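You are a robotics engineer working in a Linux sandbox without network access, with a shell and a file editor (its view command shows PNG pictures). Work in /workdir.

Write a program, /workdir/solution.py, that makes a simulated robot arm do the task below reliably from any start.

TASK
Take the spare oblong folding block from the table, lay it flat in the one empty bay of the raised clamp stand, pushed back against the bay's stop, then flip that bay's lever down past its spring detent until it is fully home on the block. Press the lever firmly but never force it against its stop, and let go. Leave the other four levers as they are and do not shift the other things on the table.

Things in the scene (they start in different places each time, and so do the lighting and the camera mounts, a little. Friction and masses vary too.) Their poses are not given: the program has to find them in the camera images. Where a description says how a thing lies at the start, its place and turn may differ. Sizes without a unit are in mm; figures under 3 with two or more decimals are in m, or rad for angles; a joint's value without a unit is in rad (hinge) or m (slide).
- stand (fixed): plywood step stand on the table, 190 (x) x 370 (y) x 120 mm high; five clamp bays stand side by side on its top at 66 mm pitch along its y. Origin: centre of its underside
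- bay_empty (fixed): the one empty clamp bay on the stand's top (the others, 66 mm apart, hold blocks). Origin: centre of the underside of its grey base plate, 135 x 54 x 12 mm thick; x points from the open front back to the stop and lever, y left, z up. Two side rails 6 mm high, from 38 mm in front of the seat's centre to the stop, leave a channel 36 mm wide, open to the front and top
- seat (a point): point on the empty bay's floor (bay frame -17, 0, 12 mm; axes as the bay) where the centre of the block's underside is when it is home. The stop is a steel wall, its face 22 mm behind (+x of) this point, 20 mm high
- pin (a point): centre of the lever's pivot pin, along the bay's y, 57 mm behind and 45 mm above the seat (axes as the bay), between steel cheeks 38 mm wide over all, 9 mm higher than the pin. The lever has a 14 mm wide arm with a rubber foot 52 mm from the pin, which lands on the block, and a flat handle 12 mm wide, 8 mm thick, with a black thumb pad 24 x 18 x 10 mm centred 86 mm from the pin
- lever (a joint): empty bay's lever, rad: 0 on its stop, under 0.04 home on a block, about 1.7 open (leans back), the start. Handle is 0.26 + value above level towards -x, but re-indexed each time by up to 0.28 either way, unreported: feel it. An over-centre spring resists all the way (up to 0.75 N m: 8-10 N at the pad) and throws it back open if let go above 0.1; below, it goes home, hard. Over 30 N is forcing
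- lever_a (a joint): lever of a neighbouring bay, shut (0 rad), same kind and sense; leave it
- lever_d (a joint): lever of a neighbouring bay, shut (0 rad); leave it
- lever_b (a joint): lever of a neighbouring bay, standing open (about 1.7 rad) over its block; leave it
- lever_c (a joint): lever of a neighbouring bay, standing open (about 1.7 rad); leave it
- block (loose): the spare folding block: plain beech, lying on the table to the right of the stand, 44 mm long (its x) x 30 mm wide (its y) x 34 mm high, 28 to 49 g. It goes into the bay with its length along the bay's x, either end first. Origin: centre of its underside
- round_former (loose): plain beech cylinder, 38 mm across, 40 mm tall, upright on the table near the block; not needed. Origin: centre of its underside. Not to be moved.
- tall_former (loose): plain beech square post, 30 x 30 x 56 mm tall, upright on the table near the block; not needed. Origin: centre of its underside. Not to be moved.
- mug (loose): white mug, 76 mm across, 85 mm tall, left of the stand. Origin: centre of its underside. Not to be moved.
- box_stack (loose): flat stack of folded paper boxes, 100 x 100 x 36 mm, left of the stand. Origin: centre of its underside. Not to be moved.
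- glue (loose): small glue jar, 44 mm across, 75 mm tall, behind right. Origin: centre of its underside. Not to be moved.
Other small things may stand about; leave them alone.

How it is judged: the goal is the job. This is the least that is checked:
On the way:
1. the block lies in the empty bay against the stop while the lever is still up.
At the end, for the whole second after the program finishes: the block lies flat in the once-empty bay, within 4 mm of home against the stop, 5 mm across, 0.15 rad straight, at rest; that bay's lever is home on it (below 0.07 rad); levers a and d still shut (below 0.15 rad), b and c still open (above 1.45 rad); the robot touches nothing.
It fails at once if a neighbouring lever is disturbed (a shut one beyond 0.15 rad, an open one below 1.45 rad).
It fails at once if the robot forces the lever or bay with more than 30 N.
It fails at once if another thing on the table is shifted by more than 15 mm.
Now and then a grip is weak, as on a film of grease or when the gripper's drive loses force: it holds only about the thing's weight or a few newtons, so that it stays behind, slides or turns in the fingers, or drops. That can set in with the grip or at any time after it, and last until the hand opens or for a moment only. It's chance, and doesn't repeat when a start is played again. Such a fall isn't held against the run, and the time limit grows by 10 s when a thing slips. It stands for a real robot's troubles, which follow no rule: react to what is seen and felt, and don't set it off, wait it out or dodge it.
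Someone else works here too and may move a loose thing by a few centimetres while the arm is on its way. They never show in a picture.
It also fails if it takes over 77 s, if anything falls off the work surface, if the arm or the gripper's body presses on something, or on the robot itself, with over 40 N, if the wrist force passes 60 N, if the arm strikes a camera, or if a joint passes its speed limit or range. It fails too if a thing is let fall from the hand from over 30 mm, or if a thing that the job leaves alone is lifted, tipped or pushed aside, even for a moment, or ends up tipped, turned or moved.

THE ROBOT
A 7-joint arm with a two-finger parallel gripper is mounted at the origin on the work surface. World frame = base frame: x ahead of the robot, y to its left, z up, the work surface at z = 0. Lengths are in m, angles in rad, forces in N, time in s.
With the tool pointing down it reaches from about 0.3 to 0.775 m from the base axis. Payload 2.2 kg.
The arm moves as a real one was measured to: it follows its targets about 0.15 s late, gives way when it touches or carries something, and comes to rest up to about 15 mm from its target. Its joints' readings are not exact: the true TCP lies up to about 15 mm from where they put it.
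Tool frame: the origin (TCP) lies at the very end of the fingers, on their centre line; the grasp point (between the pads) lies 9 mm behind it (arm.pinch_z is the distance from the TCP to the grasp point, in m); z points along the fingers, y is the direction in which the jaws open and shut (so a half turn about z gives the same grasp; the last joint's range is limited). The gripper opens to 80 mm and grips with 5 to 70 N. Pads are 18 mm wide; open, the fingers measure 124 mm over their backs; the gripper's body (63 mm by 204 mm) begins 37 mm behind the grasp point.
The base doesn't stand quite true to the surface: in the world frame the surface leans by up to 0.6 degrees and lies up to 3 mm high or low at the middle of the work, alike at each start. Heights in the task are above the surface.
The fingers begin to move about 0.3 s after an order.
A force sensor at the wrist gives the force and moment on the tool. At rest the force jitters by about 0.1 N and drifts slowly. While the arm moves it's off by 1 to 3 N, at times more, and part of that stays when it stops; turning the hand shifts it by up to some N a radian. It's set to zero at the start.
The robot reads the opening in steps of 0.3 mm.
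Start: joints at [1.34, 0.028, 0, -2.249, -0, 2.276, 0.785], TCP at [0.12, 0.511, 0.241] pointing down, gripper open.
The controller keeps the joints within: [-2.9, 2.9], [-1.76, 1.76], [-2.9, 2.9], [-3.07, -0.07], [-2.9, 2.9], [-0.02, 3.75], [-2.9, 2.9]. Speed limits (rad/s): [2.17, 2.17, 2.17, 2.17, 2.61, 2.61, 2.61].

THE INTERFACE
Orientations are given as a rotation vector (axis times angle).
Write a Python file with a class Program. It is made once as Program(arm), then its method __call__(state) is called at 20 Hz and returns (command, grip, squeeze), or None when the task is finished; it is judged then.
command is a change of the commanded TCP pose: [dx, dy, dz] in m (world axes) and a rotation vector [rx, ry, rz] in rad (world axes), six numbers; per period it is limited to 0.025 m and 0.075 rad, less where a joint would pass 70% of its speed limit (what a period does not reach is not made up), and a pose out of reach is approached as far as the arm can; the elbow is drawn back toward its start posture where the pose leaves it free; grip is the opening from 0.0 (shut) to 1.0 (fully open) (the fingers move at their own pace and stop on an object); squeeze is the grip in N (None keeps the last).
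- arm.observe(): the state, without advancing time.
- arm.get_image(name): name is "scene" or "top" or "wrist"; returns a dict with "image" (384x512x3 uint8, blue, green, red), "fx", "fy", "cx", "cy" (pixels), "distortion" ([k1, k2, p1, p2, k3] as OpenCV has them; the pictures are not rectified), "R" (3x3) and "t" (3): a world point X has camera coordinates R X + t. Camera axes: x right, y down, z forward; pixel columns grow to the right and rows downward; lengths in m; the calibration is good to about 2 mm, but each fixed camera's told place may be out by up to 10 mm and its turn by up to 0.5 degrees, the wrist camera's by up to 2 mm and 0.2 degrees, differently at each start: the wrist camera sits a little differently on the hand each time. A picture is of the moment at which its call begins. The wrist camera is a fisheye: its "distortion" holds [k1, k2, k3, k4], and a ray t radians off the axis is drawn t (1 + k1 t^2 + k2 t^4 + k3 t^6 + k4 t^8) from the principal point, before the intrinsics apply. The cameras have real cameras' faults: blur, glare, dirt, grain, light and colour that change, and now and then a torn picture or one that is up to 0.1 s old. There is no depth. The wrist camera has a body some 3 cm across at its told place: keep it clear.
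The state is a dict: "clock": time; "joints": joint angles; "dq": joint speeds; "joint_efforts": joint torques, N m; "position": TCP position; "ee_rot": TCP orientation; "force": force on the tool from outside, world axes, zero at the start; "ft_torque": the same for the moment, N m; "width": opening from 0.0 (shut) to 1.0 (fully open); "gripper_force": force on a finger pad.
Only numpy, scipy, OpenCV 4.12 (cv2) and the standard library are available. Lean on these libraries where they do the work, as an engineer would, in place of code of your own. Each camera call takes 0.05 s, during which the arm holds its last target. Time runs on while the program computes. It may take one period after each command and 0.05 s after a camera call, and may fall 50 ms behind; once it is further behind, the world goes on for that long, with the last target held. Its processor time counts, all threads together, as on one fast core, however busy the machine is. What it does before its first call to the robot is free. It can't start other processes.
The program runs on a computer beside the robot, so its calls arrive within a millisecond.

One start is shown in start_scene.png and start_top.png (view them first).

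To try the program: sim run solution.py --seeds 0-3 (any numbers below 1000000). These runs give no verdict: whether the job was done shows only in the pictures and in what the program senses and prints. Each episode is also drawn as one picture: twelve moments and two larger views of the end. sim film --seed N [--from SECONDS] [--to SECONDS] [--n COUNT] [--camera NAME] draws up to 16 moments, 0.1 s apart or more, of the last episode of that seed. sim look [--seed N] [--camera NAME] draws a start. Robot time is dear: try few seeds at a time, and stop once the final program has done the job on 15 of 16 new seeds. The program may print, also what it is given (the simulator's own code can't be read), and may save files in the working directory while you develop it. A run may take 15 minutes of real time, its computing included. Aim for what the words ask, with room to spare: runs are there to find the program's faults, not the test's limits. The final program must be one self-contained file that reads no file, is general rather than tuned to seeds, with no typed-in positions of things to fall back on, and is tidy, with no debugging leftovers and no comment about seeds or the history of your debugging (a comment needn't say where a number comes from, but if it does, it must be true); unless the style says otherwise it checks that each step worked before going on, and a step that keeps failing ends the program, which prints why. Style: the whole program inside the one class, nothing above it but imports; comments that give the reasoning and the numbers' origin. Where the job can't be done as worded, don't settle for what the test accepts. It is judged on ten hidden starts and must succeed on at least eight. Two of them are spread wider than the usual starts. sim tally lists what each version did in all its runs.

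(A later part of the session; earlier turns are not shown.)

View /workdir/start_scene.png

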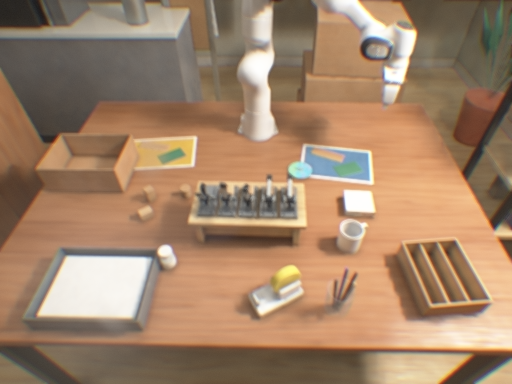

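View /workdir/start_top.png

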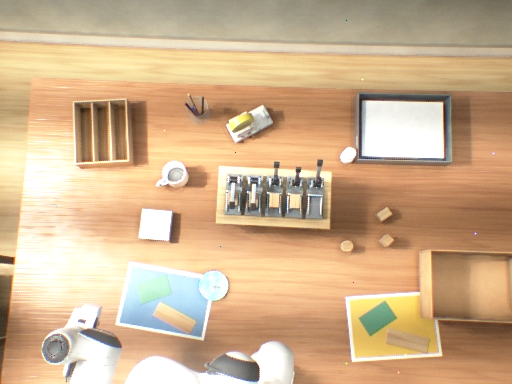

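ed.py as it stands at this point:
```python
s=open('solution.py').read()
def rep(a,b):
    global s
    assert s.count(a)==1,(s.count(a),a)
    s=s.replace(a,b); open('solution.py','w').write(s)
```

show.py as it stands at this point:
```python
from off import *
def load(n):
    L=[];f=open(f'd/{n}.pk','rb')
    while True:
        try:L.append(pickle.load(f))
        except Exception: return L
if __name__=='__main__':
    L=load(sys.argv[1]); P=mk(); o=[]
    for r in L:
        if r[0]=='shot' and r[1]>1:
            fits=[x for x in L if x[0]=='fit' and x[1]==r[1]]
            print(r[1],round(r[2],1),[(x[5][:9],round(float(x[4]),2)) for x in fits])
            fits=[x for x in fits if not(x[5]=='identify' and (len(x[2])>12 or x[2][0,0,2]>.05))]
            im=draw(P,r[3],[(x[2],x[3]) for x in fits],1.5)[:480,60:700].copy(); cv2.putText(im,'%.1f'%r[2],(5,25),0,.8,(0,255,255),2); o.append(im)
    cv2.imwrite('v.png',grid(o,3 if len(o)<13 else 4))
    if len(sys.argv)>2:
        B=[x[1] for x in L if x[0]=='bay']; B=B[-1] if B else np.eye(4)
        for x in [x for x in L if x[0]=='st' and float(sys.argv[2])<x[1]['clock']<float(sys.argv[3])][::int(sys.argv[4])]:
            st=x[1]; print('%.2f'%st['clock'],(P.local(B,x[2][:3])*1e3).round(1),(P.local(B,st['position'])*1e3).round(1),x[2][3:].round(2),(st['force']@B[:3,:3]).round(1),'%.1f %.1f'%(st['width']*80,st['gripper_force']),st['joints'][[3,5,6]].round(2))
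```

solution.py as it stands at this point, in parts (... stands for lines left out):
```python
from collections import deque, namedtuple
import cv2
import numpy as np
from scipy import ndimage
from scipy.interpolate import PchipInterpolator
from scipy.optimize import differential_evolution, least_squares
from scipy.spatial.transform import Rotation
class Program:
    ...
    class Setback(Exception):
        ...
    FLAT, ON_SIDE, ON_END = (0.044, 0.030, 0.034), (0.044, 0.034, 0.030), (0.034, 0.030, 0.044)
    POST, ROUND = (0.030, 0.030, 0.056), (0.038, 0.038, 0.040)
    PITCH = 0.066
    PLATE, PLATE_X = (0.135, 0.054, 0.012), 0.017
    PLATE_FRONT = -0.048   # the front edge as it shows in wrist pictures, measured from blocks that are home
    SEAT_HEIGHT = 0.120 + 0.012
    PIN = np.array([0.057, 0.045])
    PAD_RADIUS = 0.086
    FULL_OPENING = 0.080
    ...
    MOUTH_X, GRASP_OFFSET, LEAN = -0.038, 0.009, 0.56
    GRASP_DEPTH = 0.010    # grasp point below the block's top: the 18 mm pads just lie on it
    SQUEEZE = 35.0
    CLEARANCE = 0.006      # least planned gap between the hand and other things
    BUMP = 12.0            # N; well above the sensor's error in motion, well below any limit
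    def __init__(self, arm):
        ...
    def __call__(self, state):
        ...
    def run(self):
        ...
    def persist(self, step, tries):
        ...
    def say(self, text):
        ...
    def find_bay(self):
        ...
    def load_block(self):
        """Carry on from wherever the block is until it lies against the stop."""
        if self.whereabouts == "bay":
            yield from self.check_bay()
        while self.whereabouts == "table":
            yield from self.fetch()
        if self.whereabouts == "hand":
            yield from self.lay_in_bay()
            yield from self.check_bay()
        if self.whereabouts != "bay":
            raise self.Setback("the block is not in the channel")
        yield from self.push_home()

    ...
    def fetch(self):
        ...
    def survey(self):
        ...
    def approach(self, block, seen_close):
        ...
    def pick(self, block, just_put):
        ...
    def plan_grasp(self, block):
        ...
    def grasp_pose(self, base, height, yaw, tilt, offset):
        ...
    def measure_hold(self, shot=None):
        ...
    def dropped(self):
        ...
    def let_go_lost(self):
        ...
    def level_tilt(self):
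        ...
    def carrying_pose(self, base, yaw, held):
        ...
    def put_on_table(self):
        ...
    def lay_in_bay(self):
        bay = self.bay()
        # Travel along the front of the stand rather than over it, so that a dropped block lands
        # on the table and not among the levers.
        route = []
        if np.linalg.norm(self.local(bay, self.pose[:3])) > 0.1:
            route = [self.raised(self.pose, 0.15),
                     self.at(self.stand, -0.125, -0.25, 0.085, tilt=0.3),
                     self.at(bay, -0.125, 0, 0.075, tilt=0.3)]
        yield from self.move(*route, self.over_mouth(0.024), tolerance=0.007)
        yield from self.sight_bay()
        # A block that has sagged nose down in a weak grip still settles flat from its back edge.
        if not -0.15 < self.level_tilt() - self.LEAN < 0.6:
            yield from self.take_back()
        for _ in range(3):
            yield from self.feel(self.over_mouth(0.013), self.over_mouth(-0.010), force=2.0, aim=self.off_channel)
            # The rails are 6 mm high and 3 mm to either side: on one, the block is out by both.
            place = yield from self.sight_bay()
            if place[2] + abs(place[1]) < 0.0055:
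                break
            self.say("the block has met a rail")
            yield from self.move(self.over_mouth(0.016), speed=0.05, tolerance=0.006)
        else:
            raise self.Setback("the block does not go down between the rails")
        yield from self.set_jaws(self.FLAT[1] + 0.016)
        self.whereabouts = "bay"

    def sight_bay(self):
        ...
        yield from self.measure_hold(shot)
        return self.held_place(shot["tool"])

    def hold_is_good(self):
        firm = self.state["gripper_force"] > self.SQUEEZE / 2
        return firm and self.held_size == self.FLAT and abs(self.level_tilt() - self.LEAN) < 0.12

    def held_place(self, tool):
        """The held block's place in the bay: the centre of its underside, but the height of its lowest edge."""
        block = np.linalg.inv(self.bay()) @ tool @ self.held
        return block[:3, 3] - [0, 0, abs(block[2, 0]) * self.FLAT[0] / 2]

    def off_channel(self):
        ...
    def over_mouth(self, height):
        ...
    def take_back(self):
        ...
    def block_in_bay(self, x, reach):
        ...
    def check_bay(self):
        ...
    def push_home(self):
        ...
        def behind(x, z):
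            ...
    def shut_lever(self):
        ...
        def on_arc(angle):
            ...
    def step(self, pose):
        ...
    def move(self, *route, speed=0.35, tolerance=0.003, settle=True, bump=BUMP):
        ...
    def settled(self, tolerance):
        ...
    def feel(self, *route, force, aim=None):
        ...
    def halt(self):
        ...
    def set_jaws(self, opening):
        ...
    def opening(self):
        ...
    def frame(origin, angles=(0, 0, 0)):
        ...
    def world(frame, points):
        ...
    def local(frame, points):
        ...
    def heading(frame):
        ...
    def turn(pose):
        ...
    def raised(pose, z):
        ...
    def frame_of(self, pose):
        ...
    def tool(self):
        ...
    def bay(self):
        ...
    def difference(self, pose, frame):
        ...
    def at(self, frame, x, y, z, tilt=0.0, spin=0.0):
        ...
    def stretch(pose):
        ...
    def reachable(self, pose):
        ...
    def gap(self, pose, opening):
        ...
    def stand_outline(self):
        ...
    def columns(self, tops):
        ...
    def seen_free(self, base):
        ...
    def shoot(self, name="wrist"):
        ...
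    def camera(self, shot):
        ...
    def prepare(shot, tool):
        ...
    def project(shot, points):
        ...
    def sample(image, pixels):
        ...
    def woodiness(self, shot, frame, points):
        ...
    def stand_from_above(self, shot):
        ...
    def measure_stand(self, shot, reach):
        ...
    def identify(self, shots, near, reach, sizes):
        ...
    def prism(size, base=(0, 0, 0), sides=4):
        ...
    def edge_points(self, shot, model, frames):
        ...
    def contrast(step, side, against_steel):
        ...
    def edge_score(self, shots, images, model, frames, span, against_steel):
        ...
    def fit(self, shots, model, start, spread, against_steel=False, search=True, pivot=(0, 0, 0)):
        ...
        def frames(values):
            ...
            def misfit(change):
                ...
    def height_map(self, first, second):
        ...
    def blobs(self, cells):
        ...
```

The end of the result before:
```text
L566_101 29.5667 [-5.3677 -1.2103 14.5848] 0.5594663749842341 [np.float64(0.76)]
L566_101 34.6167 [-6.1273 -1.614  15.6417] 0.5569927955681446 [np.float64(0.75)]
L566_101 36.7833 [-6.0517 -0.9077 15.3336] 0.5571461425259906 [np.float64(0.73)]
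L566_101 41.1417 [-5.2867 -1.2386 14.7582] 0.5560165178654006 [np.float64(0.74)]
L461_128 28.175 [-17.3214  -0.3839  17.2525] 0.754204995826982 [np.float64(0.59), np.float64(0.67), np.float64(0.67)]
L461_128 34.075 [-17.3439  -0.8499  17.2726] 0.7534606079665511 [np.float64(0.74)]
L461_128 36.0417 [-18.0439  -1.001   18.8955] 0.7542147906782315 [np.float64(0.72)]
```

```bash
cd /workdir; python3 - <<'E'
from ed import *
rep('''        while self.whereabouts == "table":
''','''        if self.whereabouts == "hand" and not self.hold_will_do():
            yield from self.put_on_table()
        if self.whereabouts == "table":
''')
rep('''        # A block that has sagged nose down in a weak grip still settles flat from its back edge.
        if not -0.15 < self.level_tilt() - self.LEAN < 0.6:
''','''        if not self.hold_will_do():
''')
rep('''    def held_place(self''','''    def hold_will_do(self):
        # A block that has sagged nose down in a weak grip still settles flat from its back edge.
        return self.held_size == self.FLAT and -0.15 < self.level_tilt() - self.LEAN < 0.6

    def held_place(self''')
E
sim run dev.py --seeds 3,4,6,7
```

```text
seed 3: ran (58.77 s, 2.02 s of it while the program computed)
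  peaks (forces smoothed over 0.04 s; joint_speed as a share of its limit): {'wrist_N': 9.51, 'joint_speed': 0.71}; upsets: ['block was moved 25 mm at 4.6 s']
  printed:
    log L623_59
    [  3.7 s] the empty bay is number 3 from the left
    [  8.2 s] plan (0.044, 0.03, 0.034) [ 0.4569 -0.1862  0.0046] [0.35 0.   0.  ] gap 0.016
    [  8.2 s] plan (0.044, 0.03, 0.034) [ 0.4569 -0.1862  0.0046] [0.35 0.   0.  ] gap 0.016
    [ 12.0 s] plan (0.044, 0.03, 0.034) [ 0.4583 -0.1822  0.0027] [0.3699 0.3    0.    ] gap 0.020
    [ 13.8 s] plan (0.044, 0.03, 0.034) [ 0.4586 -0.1813  0.0031] [0.374 0.3   0.   ] gap 0.021
    [ 13.8 s] plan (0.044, 0.03, 0.034) [ 0.4586 -0.1813  0.0031] [0.374 0.3   0.   ] gap 0.021
    [ 17.2 s] held [-9.7688 -1.7195 15.4289] tilt 0.303 w 0.0296
    [ 17.2 s] putting the block down to take a better hold
    [ 21.6 s] feel True tcp [-228.641  -220.145  -121.1322] blk [-233.6093 -220.194  -138.7887]
    [ 22.3 s] plan (0.044, 0.03, 0.034) [ 0.3908 -0.1552 -0.0006] [0.374 0.56  0.   ] gap 0.031
    [ 26.9 s] held [-4.1105 -0.928  17.0445] tilt 0.560 w 0.0296
    [ 32.0 s] held [-3.9776 -0.7425 16.3752] tilt 0.561 w 0.0296
    [ 32.0 s] sight [-42.0243  -0.8987  33.8286]
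    [ 33.8 s] feel True tcp [-43.1398  -0.204   15.979 ] blk [-37.7996   0.59    -0.0014]
    [ 34.2 s] held [-4.3021 -0.7208 16.3955] tilt 0.563 w 0.0296
    [ 34.2 s] sight [-36.8029   1.478   -1.5367]
    [ 36.9 s] in bay 0.78 [-35.9943   1.1029   0.    ] 0.010
    [ 42.6 s] feel True tcp [-32.9007  -0.7269  13.4664] blk [-24.8411  -5.0854  -0.8125]
    [ 46.9 s] in bay 0.79 [-0.2967 -1.1935  0.    ] -0.001
    [ 46.9 s] the block is home (-0.3 mm along, -1.2 mm across, -0.00 rad)
    [ 57.5 s] done: the block is home and the lever is shut on it
seed 4: ran (60.34 s, 1.99 s of it while the program computed)
  peaks (forces smoothed over 0.04 s; joint_speed as a share of its limit): {'wrist_N': 9.5, 'joint_speed': 0.77}
  printed:
    log L566_101
    [  3.5 s] the empty bay is number 4 from the left
    [  7.7 s] plan (0.044, 0.03, 0.034) [ 0.5313 -0.4043  0.0047] [-0.8083  0.      0.    ] gap 0.029
    [  7.7 s] plan (0.044, 0.03, 0.034) [ 0.5313 -0.4043  0.0047] [-0.8083  0.      0.    ] gap 0.029
    [ 11.4 s] plan (0.044, 0.03, 0.034) [ 0.5356 -0.4004  0.0032] [-0.8287  0.      0.    ] gap 0.028
    [ 12.9 s] plan (0.044, 0.03, 0.034) [ 0.536  -0.3989  0.0027] [-0.8177  0.      0.    ] gap 0.027
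    [ 12.9 s] plan (0.044, 0.03, 0.034) [ 0.536  -0.3989  0.0027] [-0.8177  0.      0.    ] gap 0.027
    [ 16.6 s] held [ 0.2873 -0.5288 12.9506] tilt 0.001 w 0.0436
    [ 16.6 s] putting the block down to take a better hold
    [ 20.6 s] feel True tcp [  79.5111 -487.6388 -117.9167] blk [  80.0861 -487.4098 -130.8665]
    [ 21.3 s] plan (0.044, 0.03, 0.034) [ 0.5752 -0.4659  0.0059] [0.7531 0.56   0.    ] gap 0.026
    [ 21.3 s] plan (0.044, 0.03, 0.034) [ 0.5752 -0.4659  0.0059] [0.7531 0.56   0.    ] gap 0.026
    [ 25.3 s] plan (0.044, 0.03, 0.034) [ 0.5732 -0.4651  0.0013] [0.7557 0.56   0.    ] gap 0.023
    [ 25.3 s] plan (0.044, 0.03, 0.034) [ 0.5732 -0.4651  0.0013] [0.7557 0.56   0.    ] gap 0.023
    [ 30.0 s] held [-3.4602 -0.8897 13.0839] tilt 0.565 w 0.0296
    [ 35.3 s] held [-3.3531 -0.8824 13.2033] tilt 0.566 w 0.0296
    [ 35.3 s] sight [-37.8496   0.5262  32.9634]
    [ 37.5 s] feel True tcp [-41.6686  -0.6587  11.6673] blk [-37.3706   0.2485  -1.2576]
    [ 37.8 s] held [-3.3154 -0.7299 12.9795] tilt 0.566 w 0.0296
    [ 37.8 s] sight [-35.9886   1.2046  -0.3263]
    [ 40.4 s] in bay 0.69 [-37.2176   3.2808   0.    ] 0.023
    [ 46.7 s] feel True tcp [-32.718   -0.0868  13.5934] blk [-26.4835  -3.3926   2.1831]
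    [ 50.0 s] in bay 0.80 [-0.2428  3.2321  0.    ] 0.017
    [ 50.0 s] the block is home (-0.2 mm along, +3.2 mm across, +0.02 rad)
    [ 59.0 s] done: the block is home and the lever is shut on it
seed 6: ran (47.3 s, 1.85 s of it while the program computed)
  peaks (forces smoothed over 0.04 s; joint_speed as a share of its limit): {'wrist_N': 10.85, 'joint_speed': 0.71}
  printed:
    log L614_116
    [  3.5 s] the empty bay is number 2 from the left
    [  8.0 s] plan (0.044, 0.03, 0.034) [ 0.6098 -0.2303  0.0043] [0.0117 0.56   0.    ] gap 0.024
    [  8.0 s] plan (0.044, 0.03, 0.034) [ 0.6098 -0.2303  0.0043] [0.0117 0.56   0.    ] gap 0.024
    [ 12.2 s] plan (0.044, 0.03, 0.034) [ 0.6137 -0.2223  0.0054] [0.0313 0.56   0.    ] gap 0.016
    [ 14.5 s] plan (0.044, 0.03, 0.034) [ 0.6134 -0.2224  0.0056] [0.0055 0.56   0.    ] gap 0.016
    [ 14.5 s] plan (0.044, 0.03, 0.034) [ 0.6134 -0.2224  0.0056] [0.0055 0.56   0.    ] gap 0.016
    [ 18.2 s] held [-7.5925 -0.2051 15.3541] tilt 0.560 w 0.0296
    [ 23.2 s] held [-7.1152  0.0438 15.3871] tilt 0.559 w 0.0296
    [ 23.2 s] sight [-32.9754   2.9301  26.5693]
    [ 25.2 s] feel True tcp [-39.4349   0.5414  16.7967] blk [-37.3052   0.5385  -0.0216]
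    [ 25.3 s] held [-7.0854  0.103  15.2709] tilt 0.558 w 0.0296
    [ 25.3 s] sight [-36.8935  -0.5248  -0.5423]
    [ 28.0 s] in bay 0.70 [-37.261   -0.2703   0.    ] -0.011
    [ 33.1 s] feel True tcp [-32.6272  -0.2645  13.6116] blk [-24.4579  -7.3072   0.6856]
    [ 36.4 s] in bay 0.74 [-0.3187  0.5641  0.    ] 0.017
    [ 36.4 s] the block is home (-0.3 mm along, +0.6 mm across, +0.02 rad)
    [ 46.0 s] done: the block is home and the lever is shut on it
seed 7: ran (46.31 s, 1.66 s of it while the program computed)
  peaks (forces smoothed over 0.04 s; joint_speed as a share of its limit): {'wrist_N': 10.98, 'joint_speed': 0.72}
  printed:
    log L476_182
    [  3.1 s] the empty bay is number 4 from the left
    [  7.3 s] plan (0.044, 0.03, 0.034) [ 0.5276 -0.273   0.0054] [-2.111  0.56   0.   ] gap 0.034
    [  7.3 s] plan (0.044, 0.03, 0.034) [ 0.5276 -0.273   0.0054] [-2.111  0.56   0.   ] gap 0.034
    [ 12.6 s] plan (0.044, 0.03, 0.034) [ 0.5351 -0.269   0.0076] [-2.1159  0.56    0.    ] gap 0.027
    [ 14.4 s] plan (0.044, 0.03, 0.034) [ 0.535  -0.2686  0.0057] [-2.1115  0.56    0.    ] gap 0.026
    [ 14.4 s] plan (0.044, 0.03, 0.034) [ 0.535  -0.2686  0.0057] [-2.1115  0.56    0.    ] gap 0.026
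    [ 17.9 s] held [-4.3941 -1.1621 16.8088] tilt 0.555 w 0.0299
    [ 22.9 s] held [-3.5406 -1.2432 15.7849] tilt 0.554 w 0.0299
    [ 22.9 s] sight [-37.39     2.2771  26.0206]
    [ 24.6 s] feel True tcp [-42.9848  -0.5954  14.4584] blk [-37.7072   0.805   -0.82  ]
    [ 24.8 s] held [-3.9287 -1.2443 16.0965] tilt 0.555 w 0.0299
    [ 24.8 s] sight [-37.9913   1.7596  -1.1088]
    [ 27.2 s] in bay 0.72 [-38.6287   1.8889   0.    ] -0.012
    [ 32.6 s] feel True tcp [-32.4501  -0.5709  13.7958] blk [-25.0335  -4.432   -0.5626]
    [ 35.9 s] in bay 0.81 [-0.5171  1.767   0.    ] -0.025
    [ 35.9 s] the block is home (-0.5 mm along, +1.8 mm across, -0.03 rad)
    [ 45.0 s] done: the block is home and the lever is shut on it
seed 3 drawn, picture: /workdir/pics/film_34_3.png
seed 4 drawn, picture: /workdir/pics/film_34_4.png
seed 6 drawn, picture: /workdir/pics/film_34_6.png
seed 7 drawn, picture: /workdir/pics/film_34_7.png
4 run
```

```bash
cd /workdir; cat > tl.py <<'E'
from show import *
for n in sys.argv[1:]:
    L=load(n); S=[x for x in L if x[0]=='st']; print(n); B=[x[1] for x in L if x[0]=='bay'][-1]; P=mk()
    t0=None;out=[]
    for a,b in zip(S,S[1:]):
        same=np.allclose(a[2],b[2])
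        if same and t0 is None: t0=a[1]['clock']
        if not same and t0 is not None:
            if b[1]['clock']-t0>.3: out.append('%.1f+%.1f'%(t0,b[1]['clock']-t0))
            t0=None
    print(' idle',*out)
    T=S[-1][1]['clock']; F=[(round(x[1]['clock'],1),int(P.local(B,x[1]['position'])[2]*1e3),float(np.linalg.norm(x[1]['force']).round(1))) for x in S if x[1]['clock']>T-5.5][::2]
    print(' ',*[f'{z}:{f}' for t,z,f in F])
    q=np.array([x[1]['joints'] for x in S]); print(q.min(0),q.max(0))
E
python3 tl.py L623_59 L566_101 L614_116 L476_182
cat > ends.py <<'E'
from show import *
o=[]
for n in sys.argv[1:]:
    sh=[x for x in load(n) if x[0]=='shot'][-1][3]['image'][60:290,90:420]
    im=cv2.resize(np.clip((sh/np.percentile(sh,97))**.8*230,0,255).astype(np.uint8),None,fx=1.5,fy=1.5,interpolation=cv2.INTER_CUBIC); cv2.putText(im,n,(5,20),0,.6,(0,255,255),2); o.append(im)
cv2.imwrite('v.png',grid(o,4))
E
python3 ends.py L623_59 L566_101 L614_116 L476_182
```

View /workdir/v.png

```text
L623_59
 idle 2.7+0.8 5.5+0.9 7.4+0.6 10.9+0.7 13.1+0.6 14.8+1.1 16.3+0.8 19.1+0.9 21.5+0.8 23.4+2.4 26.2+0.6 29.8+1.8 33.7+1.3 36.0+0.7 39.5+1.2 45.2+1.6 48.9+1.7
  128:4.4 130:5.2 131:5.2 132:6.0 132:6.7 132:6.5 132:7.4 132:8.5 131:9.0 130:9.4 128:9.0 126:9.0 123:8.6 120:7.6 116:9.9 112:8.2 108:6.1 104:5.0 101:3.0 97:2.1 95:0.6 92:0.3 91:0.1 89:0.8 88:4.8 88:6.4 88:6.7 88:7.8 87:9.8 87:4.3 87:3.7 88:1.8 89:0.4 95:0.7 103:0.9 112:0.3 122:0.3 130:0.7 136:0.9 139:0.4 140:0.5 139:0.3 138:0.4 138:0.2 139:0.3 139:0.4 140:0.2 139:0.3 140:0.3 140:0.5 140:0.4 140:0.2 140:0.3 139:0.1 139:0.2
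[-2.5737 -1.0916 -0.4874 -2.8632 -0.4326  1.6797 -1.9706] [ 1.3399  0.7466  2.7744 -0.9455  1.7651  3.5261  1.2205]
L566_101
 idle 2.5+0.8 5.3+0.8 7.1+0.5 10.5+0.8 12.2+0.5 13.9+1.2 15.5+1.0 18.6+0.9 20.5+0.8 24.1+0.8 26.4+2.2 28.9+0.9 33.3+1.9 36.0+0.4 37.5+1.1 39.6+0.5 43.0+1.8 49.3+0.6 52.0+0.7
  112:0.6 117:0.5 121:1.2 123:0.8 124:1.2 126:2.9 128:2.7 129:3.0 130:4.4 131:4.6 131:5.2 131:5.8 131:6.5 131:7.0 130:7.6 129:8.2 128:8.5 125:9.3 123:9.0 120:9.1 117:8.7 113:8.2 110:9.0 106:8.4 103:8.6 101:8.0 98:6.7 96:5.6 93:4.9 91:3.8 89:3.3 86:2.0 83:1.2 78:0.9 75:1.8 74:3.4 74:3.7 74:7.0 74:7.1 74:9.2 74:5.7 74:1.7 74:0.3 75:0.3 76:1.3 82:1.5 92:1.0 105:0.8 118:0.7 128:0.6 135:0.2 138:0.8 138:0.5 137:0.5 136:0.5
[-2.2061 -0.3525 -0.5336 -2.762  -1.887   1.9587 -1.0621] [ 1.3399  1.0842  2.1952 -1.2892  0.5015  3.4214  1.8449]
L614_116
 idle 2.6+0.8 5.4+0.8 7.4+0.5 10.7+1.2 13.1+1.2 15.5+1.2 17.1+0.9 21.4+1.3 23.8+0.5 25.1+1.0 27.2+0.6 30.6+0.6 35.6+0.6 38.4+1.9
  105:0.3 106:0.4 105:0.2 104:0.9 104:0.7 105:0.7 109:0.5 113:2.1 117:3.0 120:2.9 123:3.7 126:4.4 128:4.6 129:5.3 130:5.8 131:6.5 131:7.2 132:7.5 131:7.7 131:9.0 131:9.3 130:10.5 129:9.9 127:9.8 124:9.5 121:9.4 117:8.3 113:7.0 108:6.0 104:4.1 101:1.9 99:0.6 97:0.3 95:0.4 95:0.6 95:0.6 94:1.7 94:3.4 94:6.8 93:9.2 93:11.0 94:3.2 94:2.4 94:1.0 95:0.8 100:1.1 108:1.2 117:0.3 126:0.6 134:1.2 138:1.0 139:0.7 138:0.7 137:0.4 137:0.3
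[-1.0162 -0.3046 -0.4855 -2.6138 -1.3479  1.8718 -0.6815] [ 1.3399  0.8304  1.1048 -1.0318  1.0555  3.3478  2.2546]
L476_182
 idle 2.2+0.8 4.9+0.8 6.7+0.4 11.3+1.1 13.4+0.8 15.4+1.0 16.9+0.9 21.9+0.8 24.6+1.0 26.5+0.5 29.8+0.7 35.1+0.6 37.9+1.0
  106:0.3 111:0.8 116:0.5 119:1.2 122:1.9 124:2.0 125:2.7 127:3.3 128:3.7 129:4.4 130:5.3 130:6.4 130:6.6 130:6.8 130:7.8 129:8.5 128:9.6 127:9.2 125:9.5 122:9.9 119:9.5 116:9.5 113:9.7 110:10.2 107:9.3 104:7.0 102:6.0 100:5.0 97:3.6 94:2.4 92:1.7 89:0.8 87:0.3 85:0.4 83:0.2 80:5.0 80:10.3 80:9.7 81:0.3 81:0.6 82:0.9 85:0.9 87:1.0 93:1.1 103:1.1 114:1.2 125:1.0 133:0.8 138:0.4 138:0.7 138:0.5 138:0.5 139:0.2 140:0.6 140:0.3
[-0.3996 -0.8064 -0.6777 -3.0261 -1.8366  2.0642  0.2604] [ 1.3399  0.8061  0.5583 -1.8228  0.0587  3.1025  2.8677]
```

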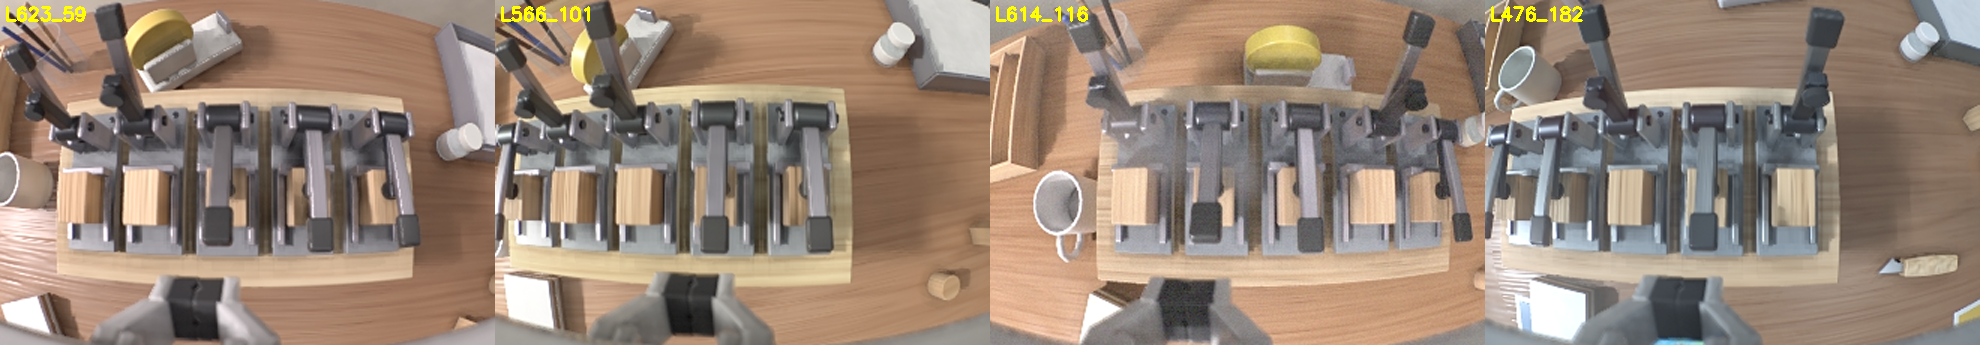

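```bash
cd /workdir; cat > dv.py <<'E'
from show import *
def fk(q):
    a=[0,0,0,.0825,-.0825,0,.088];d=[.333,0,.316,0,.384,0,0];al=np.array([0,-1,1,1,-1,1,1])*np.pi/2;T=np.eye(4);o=[]
    for i in range(7):
        c,s,ca,sa=np.cos(q[i]),np.sin(q[i]),np.cos(al[i]),np.sin(al[i])
        T=T@np.array([[c,-s,0,a[i]],[s*ca,c*ca,-sa,-sa*d[i]],[s*sa,c*sa,ca,ca*d[i]],[0,0,0,1]]);o.append(T)
    return o
if __name__=='__main__':
  for n in sys.argv[2:]:
    L=load(n); S=[x for x in L if x[0]=='st']; print(n); P=mk(); ref=np.array([x[2] for x in S]); k=int(sys.argv[1])
    dev=[]
    for i,x in enumerate(S):
        w=ref[max(0,i-10):i+1,:3]; w=np.concatenate([w+(np.roll(w,1,0)-w)*f for f in (0,.25,.5,.75)])
        dev.append(np.linalg.norm(w-x[1]['position'],axis=1).min())
    print(' maxdev',*['%.0f:%.0f'%(S[i][1]['clock'],max(dev[i:i+40])*1e3) for i in range(0,len(S),40)])
    if k:
      for i in range(0,len(S),k):
        st=S[i][1];T=fk(st['joints']); print('%.1f'%st['clock'],st['position'].round(2),ref[i,3:].round(2),st['joints'].round(2),'elbow',T[3][:3,3].round(2),'wr',T[5][:3,3].round(2), ((T[6]@[0,0,.2192,1])[:3]-st['position']).round(3))
E
python3 dv.py 20 L623_59; python3 dv.py 0 L566_101 L614_116 L476_182
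```

```text
L623_59
 maxdev 0:11 2:20 5:19 7:8 10:15 12:5 14:9 16:11 19:17 21:2 23:8 25:6 27:14 29:17 31:9 33:10 36:6 38:9 40:6 42:12 44:4 46:18 49:15 51:4 53:7 55:8 57:3
0.0 [0.12 0.51 0.24] [1.34 0.   0.  ] [ 1.34  0.03  0.   -2.25  0.    2.28  0.79] elbow [0.02 0.09 0.65] wr [0.1  0.43 0.46] [ 0. -0. -0.]
1.3 [0.27 0.37 0.24] [0.8  0.14 0.  ] [ 1.11 -0.21 -0.17 -2.53 -0.05  2.39  0.8 ] elbow [0.02 0.01 0.66] wr [0.21 0.29 0.46] [ 0. -0. -0.]
2.3 [0.48 0.13 0.26] [0.13 0.32 0.  ] [ 0.63 -0.21 -0.38 -2.54 -0.13  2.63  0.84] elbow [ 0.03 -0.02  0.66] wr [0.34 0.08 0.45] [ 0. -0.  0.]
3.3 [0.57 0.06 0.26] [0.03 0.35 0.  ] [ 0.44 -0.   -0.34 -2.35 -0.06  2.7   0.91] elbow [0.08 0.01 0.65] wr [0.41 0.04 0.44] [ 0. -0.  0.]
4.6 [ 0.53 -0.06  0.27] [0.02 0.18 0.  ] [ 0.22 -0.11 -0.34 -2.41 -0.04  2.57  0.72] elbow [ 0.05 -0.02  0.66] wr [ 0.39 -0.05  0.46] [ 0. -0.  0.]
5.6 [ 0.39 -0.29  0.3 ] [ 0. -0.  0.] [-0.15 -0.2  -0.49 -2.33 -0.07  2.19  0.24] elbow [ 0.   -0.04  0.66] wr [ 0.31 -0.24  0.52] [-0. -0.  0.]
6.7 [ 0.38 -0.3   0.3 ] [ 0. -0.  0.] [-0.3  -0.17 -0.35 -2.3  -0.08  2.13  0.18] elbow [ 0.01 -0.03  0.66] wr [ 0.31 -0.25  0.52] [-0. -0.  0.]
7.7 [ 0.46 -0.37  0.3 ] [ 0. -0.  0.] [-0.43  0.14 -0.26 -1.95  0.02  2.08  0.09] elbow [ 0.1  -0.07  0.63] wr [ 0.39 -0.31  0.52] [-0. -0.  0.]
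9.5 [ 0.45 -0.36  0.23] [ 0. -0.  0.] [-0.51  0.2  -0.18 -2.03  0.05  2.19  0.07] elbow [ 0.12 -0.08  0.63] wr [ 0.39 -0.31  0.46] [-0. -0.  0.]
10.5 [ 0.44 -0.19  0.19] [0.35 0.   0.  ] [-0.42 -0.02  0.01 -2.44  0.04  2.39  0.  ] elbow [ 0.07 -0.03  0.65] wr [ 0.36 -0.16  0.42] [-0. -0.  0.]
11.5 [ 0.44 -0.19  0.1 ] [0.35 0.   0.  ] [-0.42  0.2   0.01 -2.47  0.01  2.67 -0.01] elbow [ 0.13 -0.06  0.63] wr [ 0.36 -0.16  0.32] [-0. -0.  0.]
13.1 [ 0.46 -0.18  0.05] [0.37 0.3  0.  ] [-0.76  0.37  0.39 -2.51  0.44  3.05 -0.42] elbow [ 0.16 -0.11  0.6 ] wr [ 0.35 -0.13  0.26] [-0. -0. -0.]
14.4 [ 0.46 -0.18  0.05] [0.37 0.3  0.  ] [-0.89  0.42  0.5  -2.51  0.44  3.08 -0.47] elbow [ 0.15 -0.13  0.59] wr [ 0.35 -0.14  0.25] [-0. -0. -0.]
15.4 [ 0.46 -0.18  0.02] [0.37 0.3  0.  ] [-0.89  0.53  0.48 -2.48  0.35  3.16 -0.43] elbow [ 0.17 -0.15  0.57] wr [ 0.34 -0.14  0.22] [-0. -0. -0.]
16.4 [ 0.47 -0.18  0.03] [0.37 0.3  0.  ] [-0.89  0.5   0.49 -2.48  0.29  3.16 -0.36] elbow [ 0.16 -0.14  0.58] wr [ 0.34 -0.14  0.23] [-0. -0. -0.]
17.8 [ 0.46 -0.18  0.05] [0.37 0.3  0.  ] [-0.95  0.42  0.54 -2.52  0.28  3.09 -0.34] elbow [ 0.15 -0.13  0.59] wr [ 0.34 -0.14  0.25] [-0. -0. -0.]
18.8 [ 0.39 -0.15  0.11] [0.37 0.3  0.  ] [-1.02  0.03  0.7  -2.74  0.8   2.89 -0.67] elbow [ 0.08 -0.03  0.65] wr [ 0.29 -0.1   0.32] [-0. -0. -0.]
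19.8 [ 0.4  -0.16  0.04] [0.37 0.3  0.  ] [-1.08  0.4   0.75 -2.66  0.86  3.21 -0.86] elbow [ 0.13 -0.13  0.6 ] wr [ 0.31 -0.1   0.25] [-0. -0. -0.]
20.8 [ 0.39 -0.15  0.03] [0.37 0.3  0.  ] [-1.1   0.44  0.73 -2.69  0.64  3.26 -0.68] elbow [ 0.14 -0.15  0.59] wr [ 0.29 -0.1   0.24] [-0. -0. -0.]
21.8 [ 0.4  -0.16  0.02] [0.37 0.3  0.  ] [-1.1   0.49  0.68 -2.69  0.41  3.3  -0.51] elbow [ 0.14 -0.16  0.58] wr [ 0.28 -0.11  0.22] [-0. -0. -0.]
22.8 [ 0.39 -0.16  0.02] [0.37 0.4  0.  ] [-1.12  0.49  0.65 -2.72  0.22  3.33 -0.37] elbow [ 0.13 -0.17  0.58] wr [ 0.27 -0.12  0.21] [-0. -0. -0.]
23.8 [ 0.39 -0.15  0.02] [0.37 0.56 0.  ] [-1.5   0.75  0.77 -2.77 -0.15  3.53 -0.35] elbow [ 0.08 -0.25  0.52] wr [ 0.22 -0.13  0.18] [-0. -0. -0.]
24.8 [ 0.39 -0.16  0.02] [0.37 0.56 0.  ] [-1.5   0.73  0.77 -2.77 -0.17  3.53 -0.35] elbow [ 0.08 -0.25  0.53] wr [ 0.22 -0.14  0.18] [-0. -0. -0.]
25.8 [ 0.38 -0.16  0.02] [0.37 0.56 0.  ] [-1.48  0.71  0.74 -2.77 -0.2   3.51 -0.3 ] elbow [ 0.08 -0.25  0.53] wr [ 0.22 -0.14  0.18] [-0. -0. -0.]
26.8 [ 0.38 -0.16  0.04] [0.37 0.56 0.  ] [-1.55  0.62  0.81 -2.8  -0.28  3.45 -0.2 ] elbow [ 0.06 -0.23  0.56] wr [ 0.21 -0.15  0.2 ] [-0. -0. -0.]
27.9 [ 0.4  -0.16  0.17] [0.19 0.43 0.  ] [-2.35  0.54  1.64 -2.86 -0.43  3.07  0.09] elbow [-0.05 -0.17  0.61] wr [ 0.21 -0.17  0.32] [-0. -0. -0.]
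28.9 [0.49 0.01 0.22] [0.01 0.3  0.  ] [-2.1   0.21  2.07 -2.57 -0.37  2.72  1.03] elbow [ 0.05 -0.06  0.65] wr [ 0.35 -0.02  0.41] [-0. -0. -0.]
29.9 [0.54 0.07 0.19] [0.01 0.56 0.  ] [-2.01 -0.16  2.22 -2.5   0.45  3.01  0.59] elbow [0.1  0.06 0.64] wr [0.37 0.08 0.35] [-0. -0. -0.]
30.9 [0.59 0.07 0.18] [0.01 0.56 0.  ] [-2.47 -0.28  2.73 -2.38  0.81  3.22  0.24] elbow [0.15 0.07 0.62] wr [0.4  0.11 0.32] [ 0. -0. -0.]
32.4 [0.57 0.06 0.18] [0.01 0.56 0.  ] [-2.31 -0.28  2.59 -2.38  1.04  3.15  0.07] elbow [0.14 0.08 0.62] wr [0.4  0.12 0.33] [-0. -0.  0.]
33.4 [0.58 0.07 0.15] [0.01 0.56 0.  ] [-2.1  -0.45  2.38 -2.27  1.52  3.04 -0.3 ] elbow [0.15 0.14 0.59] wr [0.43 0.14 0.32] [-0. -0.  0.]
35.0 [0.58 0.07 0.15] [0.01 0.56 0.  ] [-1.85 -0.64  2.1  -2.25  1.67  2.85 -0.33] elbow [0.13 0.2  0.56] wr [0.43 0.15 0.31] [-0. -0. -0.]
36.0 [0.57 0.07 0.2 ] [0.01 0.56 0.  ] [-1.61 -0.67  1.84 -2.33  1.53  2.78 -0.17] elbow [0.09 0.21 0.57] wr [0.41 0.14 0.35] [-0. -0.  0.]
37.3 [0.56 0.07 0.2 ] [0.01 0.56 0.16] [-1.55 -0.58  1.79 -2.38  1.45  2.78 -0.14] elbow [0.08 0.19 0.59] wr [0.39 0.13 0.36] [-0. -0. -0.]
38.3 [0.55 0.07 0.2 ] [0.01 0.56 1.43] [-1.57 -0.46  1.85 -2.42  1.34  2.92 -1.26] elbow [0.08 0.16 0.61] wr [0.38 0.14 0.36] [-0. -0. -0.]
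39.3 [0.54 0.07 0.18] [0.01 0.56 1.57] [-1.71 -0.41  2.02 -2.41  1.55  2.97 -1.88] elbow [0.1  0.15 0.61] wr [0.38 0.14 0.34] [ 0. -0. -0.]
40.3 [0.55 0.07 0.15] [0.01 0.56 1.57] [-1.7  -0.67  1.98 -2.34  1.76  2.81 -1.94] elbow [0.1  0.21 0.56] wr [0.4  0.15 0.31] [ 0. -0.  0.]
41.3 [0.56 0.07 0.15] [0.01 0.56 1.57] [-1.66 -0.74  1.93 -2.34  1.77  2.74 -1.89] elbow [0.1  0.23 0.55] wr [0.4  0.15 0.31] [ 0. -0.  0.]
42.3 [0.59 0.07 0.15] [0.01 0.56 1.57] [-1.73 -0.84  1.95 -2.25  1.73  2.67 -1.82] elbow [0.12 0.24 0.52] wr [0.43 0.14 0.31] [ 0. -0.  0.]
43.3 [0.58 0.07 0.15] [0.01 0.56 1.57] [-1.7  -0.84  1.92 -2.27  1.72  2.67 -1.82] elbow [0.11 0.24 0.52] wr [0.43 0.14 0.31] [ 0. -0.  0.]
44.3 [0.57 0.07 0.24] [0.01 0.49 1.06] [-1.46 -0.69  1.63 -2.36  1.33  2.63 -1.3 ] elbow [0.06 0.21 0.57] wr [0.4  0.13 0.4 ] [-0. -0.  0.]
45.3 [0.58 0.07 0.27] [ 0.01  0.35 -0.  ] [-1.52 -0.7   1.56 -2.24  1.08  2.38  0.12] elbow [0.07 0.21 0.58] wr [0.43 0.11 0.44] [-0. -0.  0.]
46.3 [0.58 0.07 0.27] [ 0.01  0.35 -0.  ] [-1.56 -0.61  1.61 -2.21  0.92  2.41  0.29] elbow [0.08 0.19 0.59] wr [0.44 0.11 0.45] [ 0. -0. -0.]
47.6 [0.59 0.07 0.29] [ 0.01  0.26 -0.  ] [-1.56 -0.5   1.62 -2.19  0.73  2.47  0.41] elbow [0.08 0.16 0.61] wr [0.44 0.1  0.46] [-0. -0. -0.]
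48.6 [0.75 0.06 0.29] [0.01 0.02 0.  ] [-2.45 -0.88  2.13 -1.2   0.75  1.8   0.54] elbow [0.25 0.12 0.5 ] wr [0.64 0.08 0.5 ] [-0. -0.  0.]
49.6 [0.77 0.07 0.24] [0.01 0.02 0.  ] [-2.57 -1.06  2.14 -0.98  0.85  1.71  0.56] elbow [0.29 0.1  0.45] wr [0.68 0.08 0.46] [-0. -0. -0.]
50.6 [0.77 0.07 0.24] [0.01 0.01 0.  ] [-2.53 -1.09  2.06 -0.99  0.9   1.68  0.57] elbow [0.29 0.11 0.44] wr [0.68 0.09 0.46] [ 0. -0. -0.]
51.6 [0.72 0.07 0.26] [0.01 0.   0.  ] [-2.35 -1.    1.95 -1.25  0.91  1.69  0.48] elbow [0.25 0.15 0.48] wr [0.64 0.09 0.48] [-0. -0. -0.]
52.6 [0.67 0.07 0.27] [0.01 0.16 0.  ] [-2.08 -0.87  1.84 -1.62  0.88  1.88  0.4 ] elbow [0.19 0.18 0.52] wr [0.58 0.1  0.48] [-0. -0. -0.]
53.6 [0.62 0.07 0.24] [0.01 0.54 0.  ] [-1.7  -0.65  1.8  -2.19  1.14  2.61  0.14] elbow [0.11 0.19 0.57] wr [0.45 0.12 0.4 ] [ 0. -0.  0.]
54.6 [0.6  0.07 0.22] [0.01 0.56 0.  ] [-1.72 -0.56  1.9  -2.25  1.31  2.79 -0.03] elbow [0.11 0.18 0.59] wr [0.43 0.13 0.38] [ 0. -0. -0.]
55.6 [0.59 0.07 0.27] [0.01 0.41 0.  ] [-1.54 -0.56  1.66 -2.27  1.04  2.65  0.17] elbow [0.08 0.18 0.6 ] wr [0.42 0.12 0.42] [-0. -0.  0.]
56.6 [0.57 0.07 0.27] [0.01 0.4  0.  ] [-1.45 -0.46  1.55 -2.29  0.77  2.54  0.37] elbow [0.06 0.15 0.62] wr [0.42 0.1  0.45] [ 0. -0. -0.]
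L566_101
 maxdev 0:11 2:21 5:14 7:8 9:10 12:7 14:12 16:15 19:16 21:18 23:12 25:6 27:4 29:11 31:20 33:19 35:7 37:14 40:5 42:6 44:8 46:15 48:7 50:11 52:5 54:5 56:14 58:8
L614_116
 maxdev 0:11 2:22 5:18 7:8 10:14 12:9 14:8 16:11 19:22 21:23 23:6 26:13 28:2 30:12 32:6 34:16 36:10 38:14 40:4 42:7 44:6
L476_182
 maxdev 0:12 2:19 5:8 7:7 10:14 12:8 14:3 16:12 18:10 20:20 22:2 25:13 27:2 29:13 31:4 33:14 35:12 37:5 39:2 41:7 43:7
```

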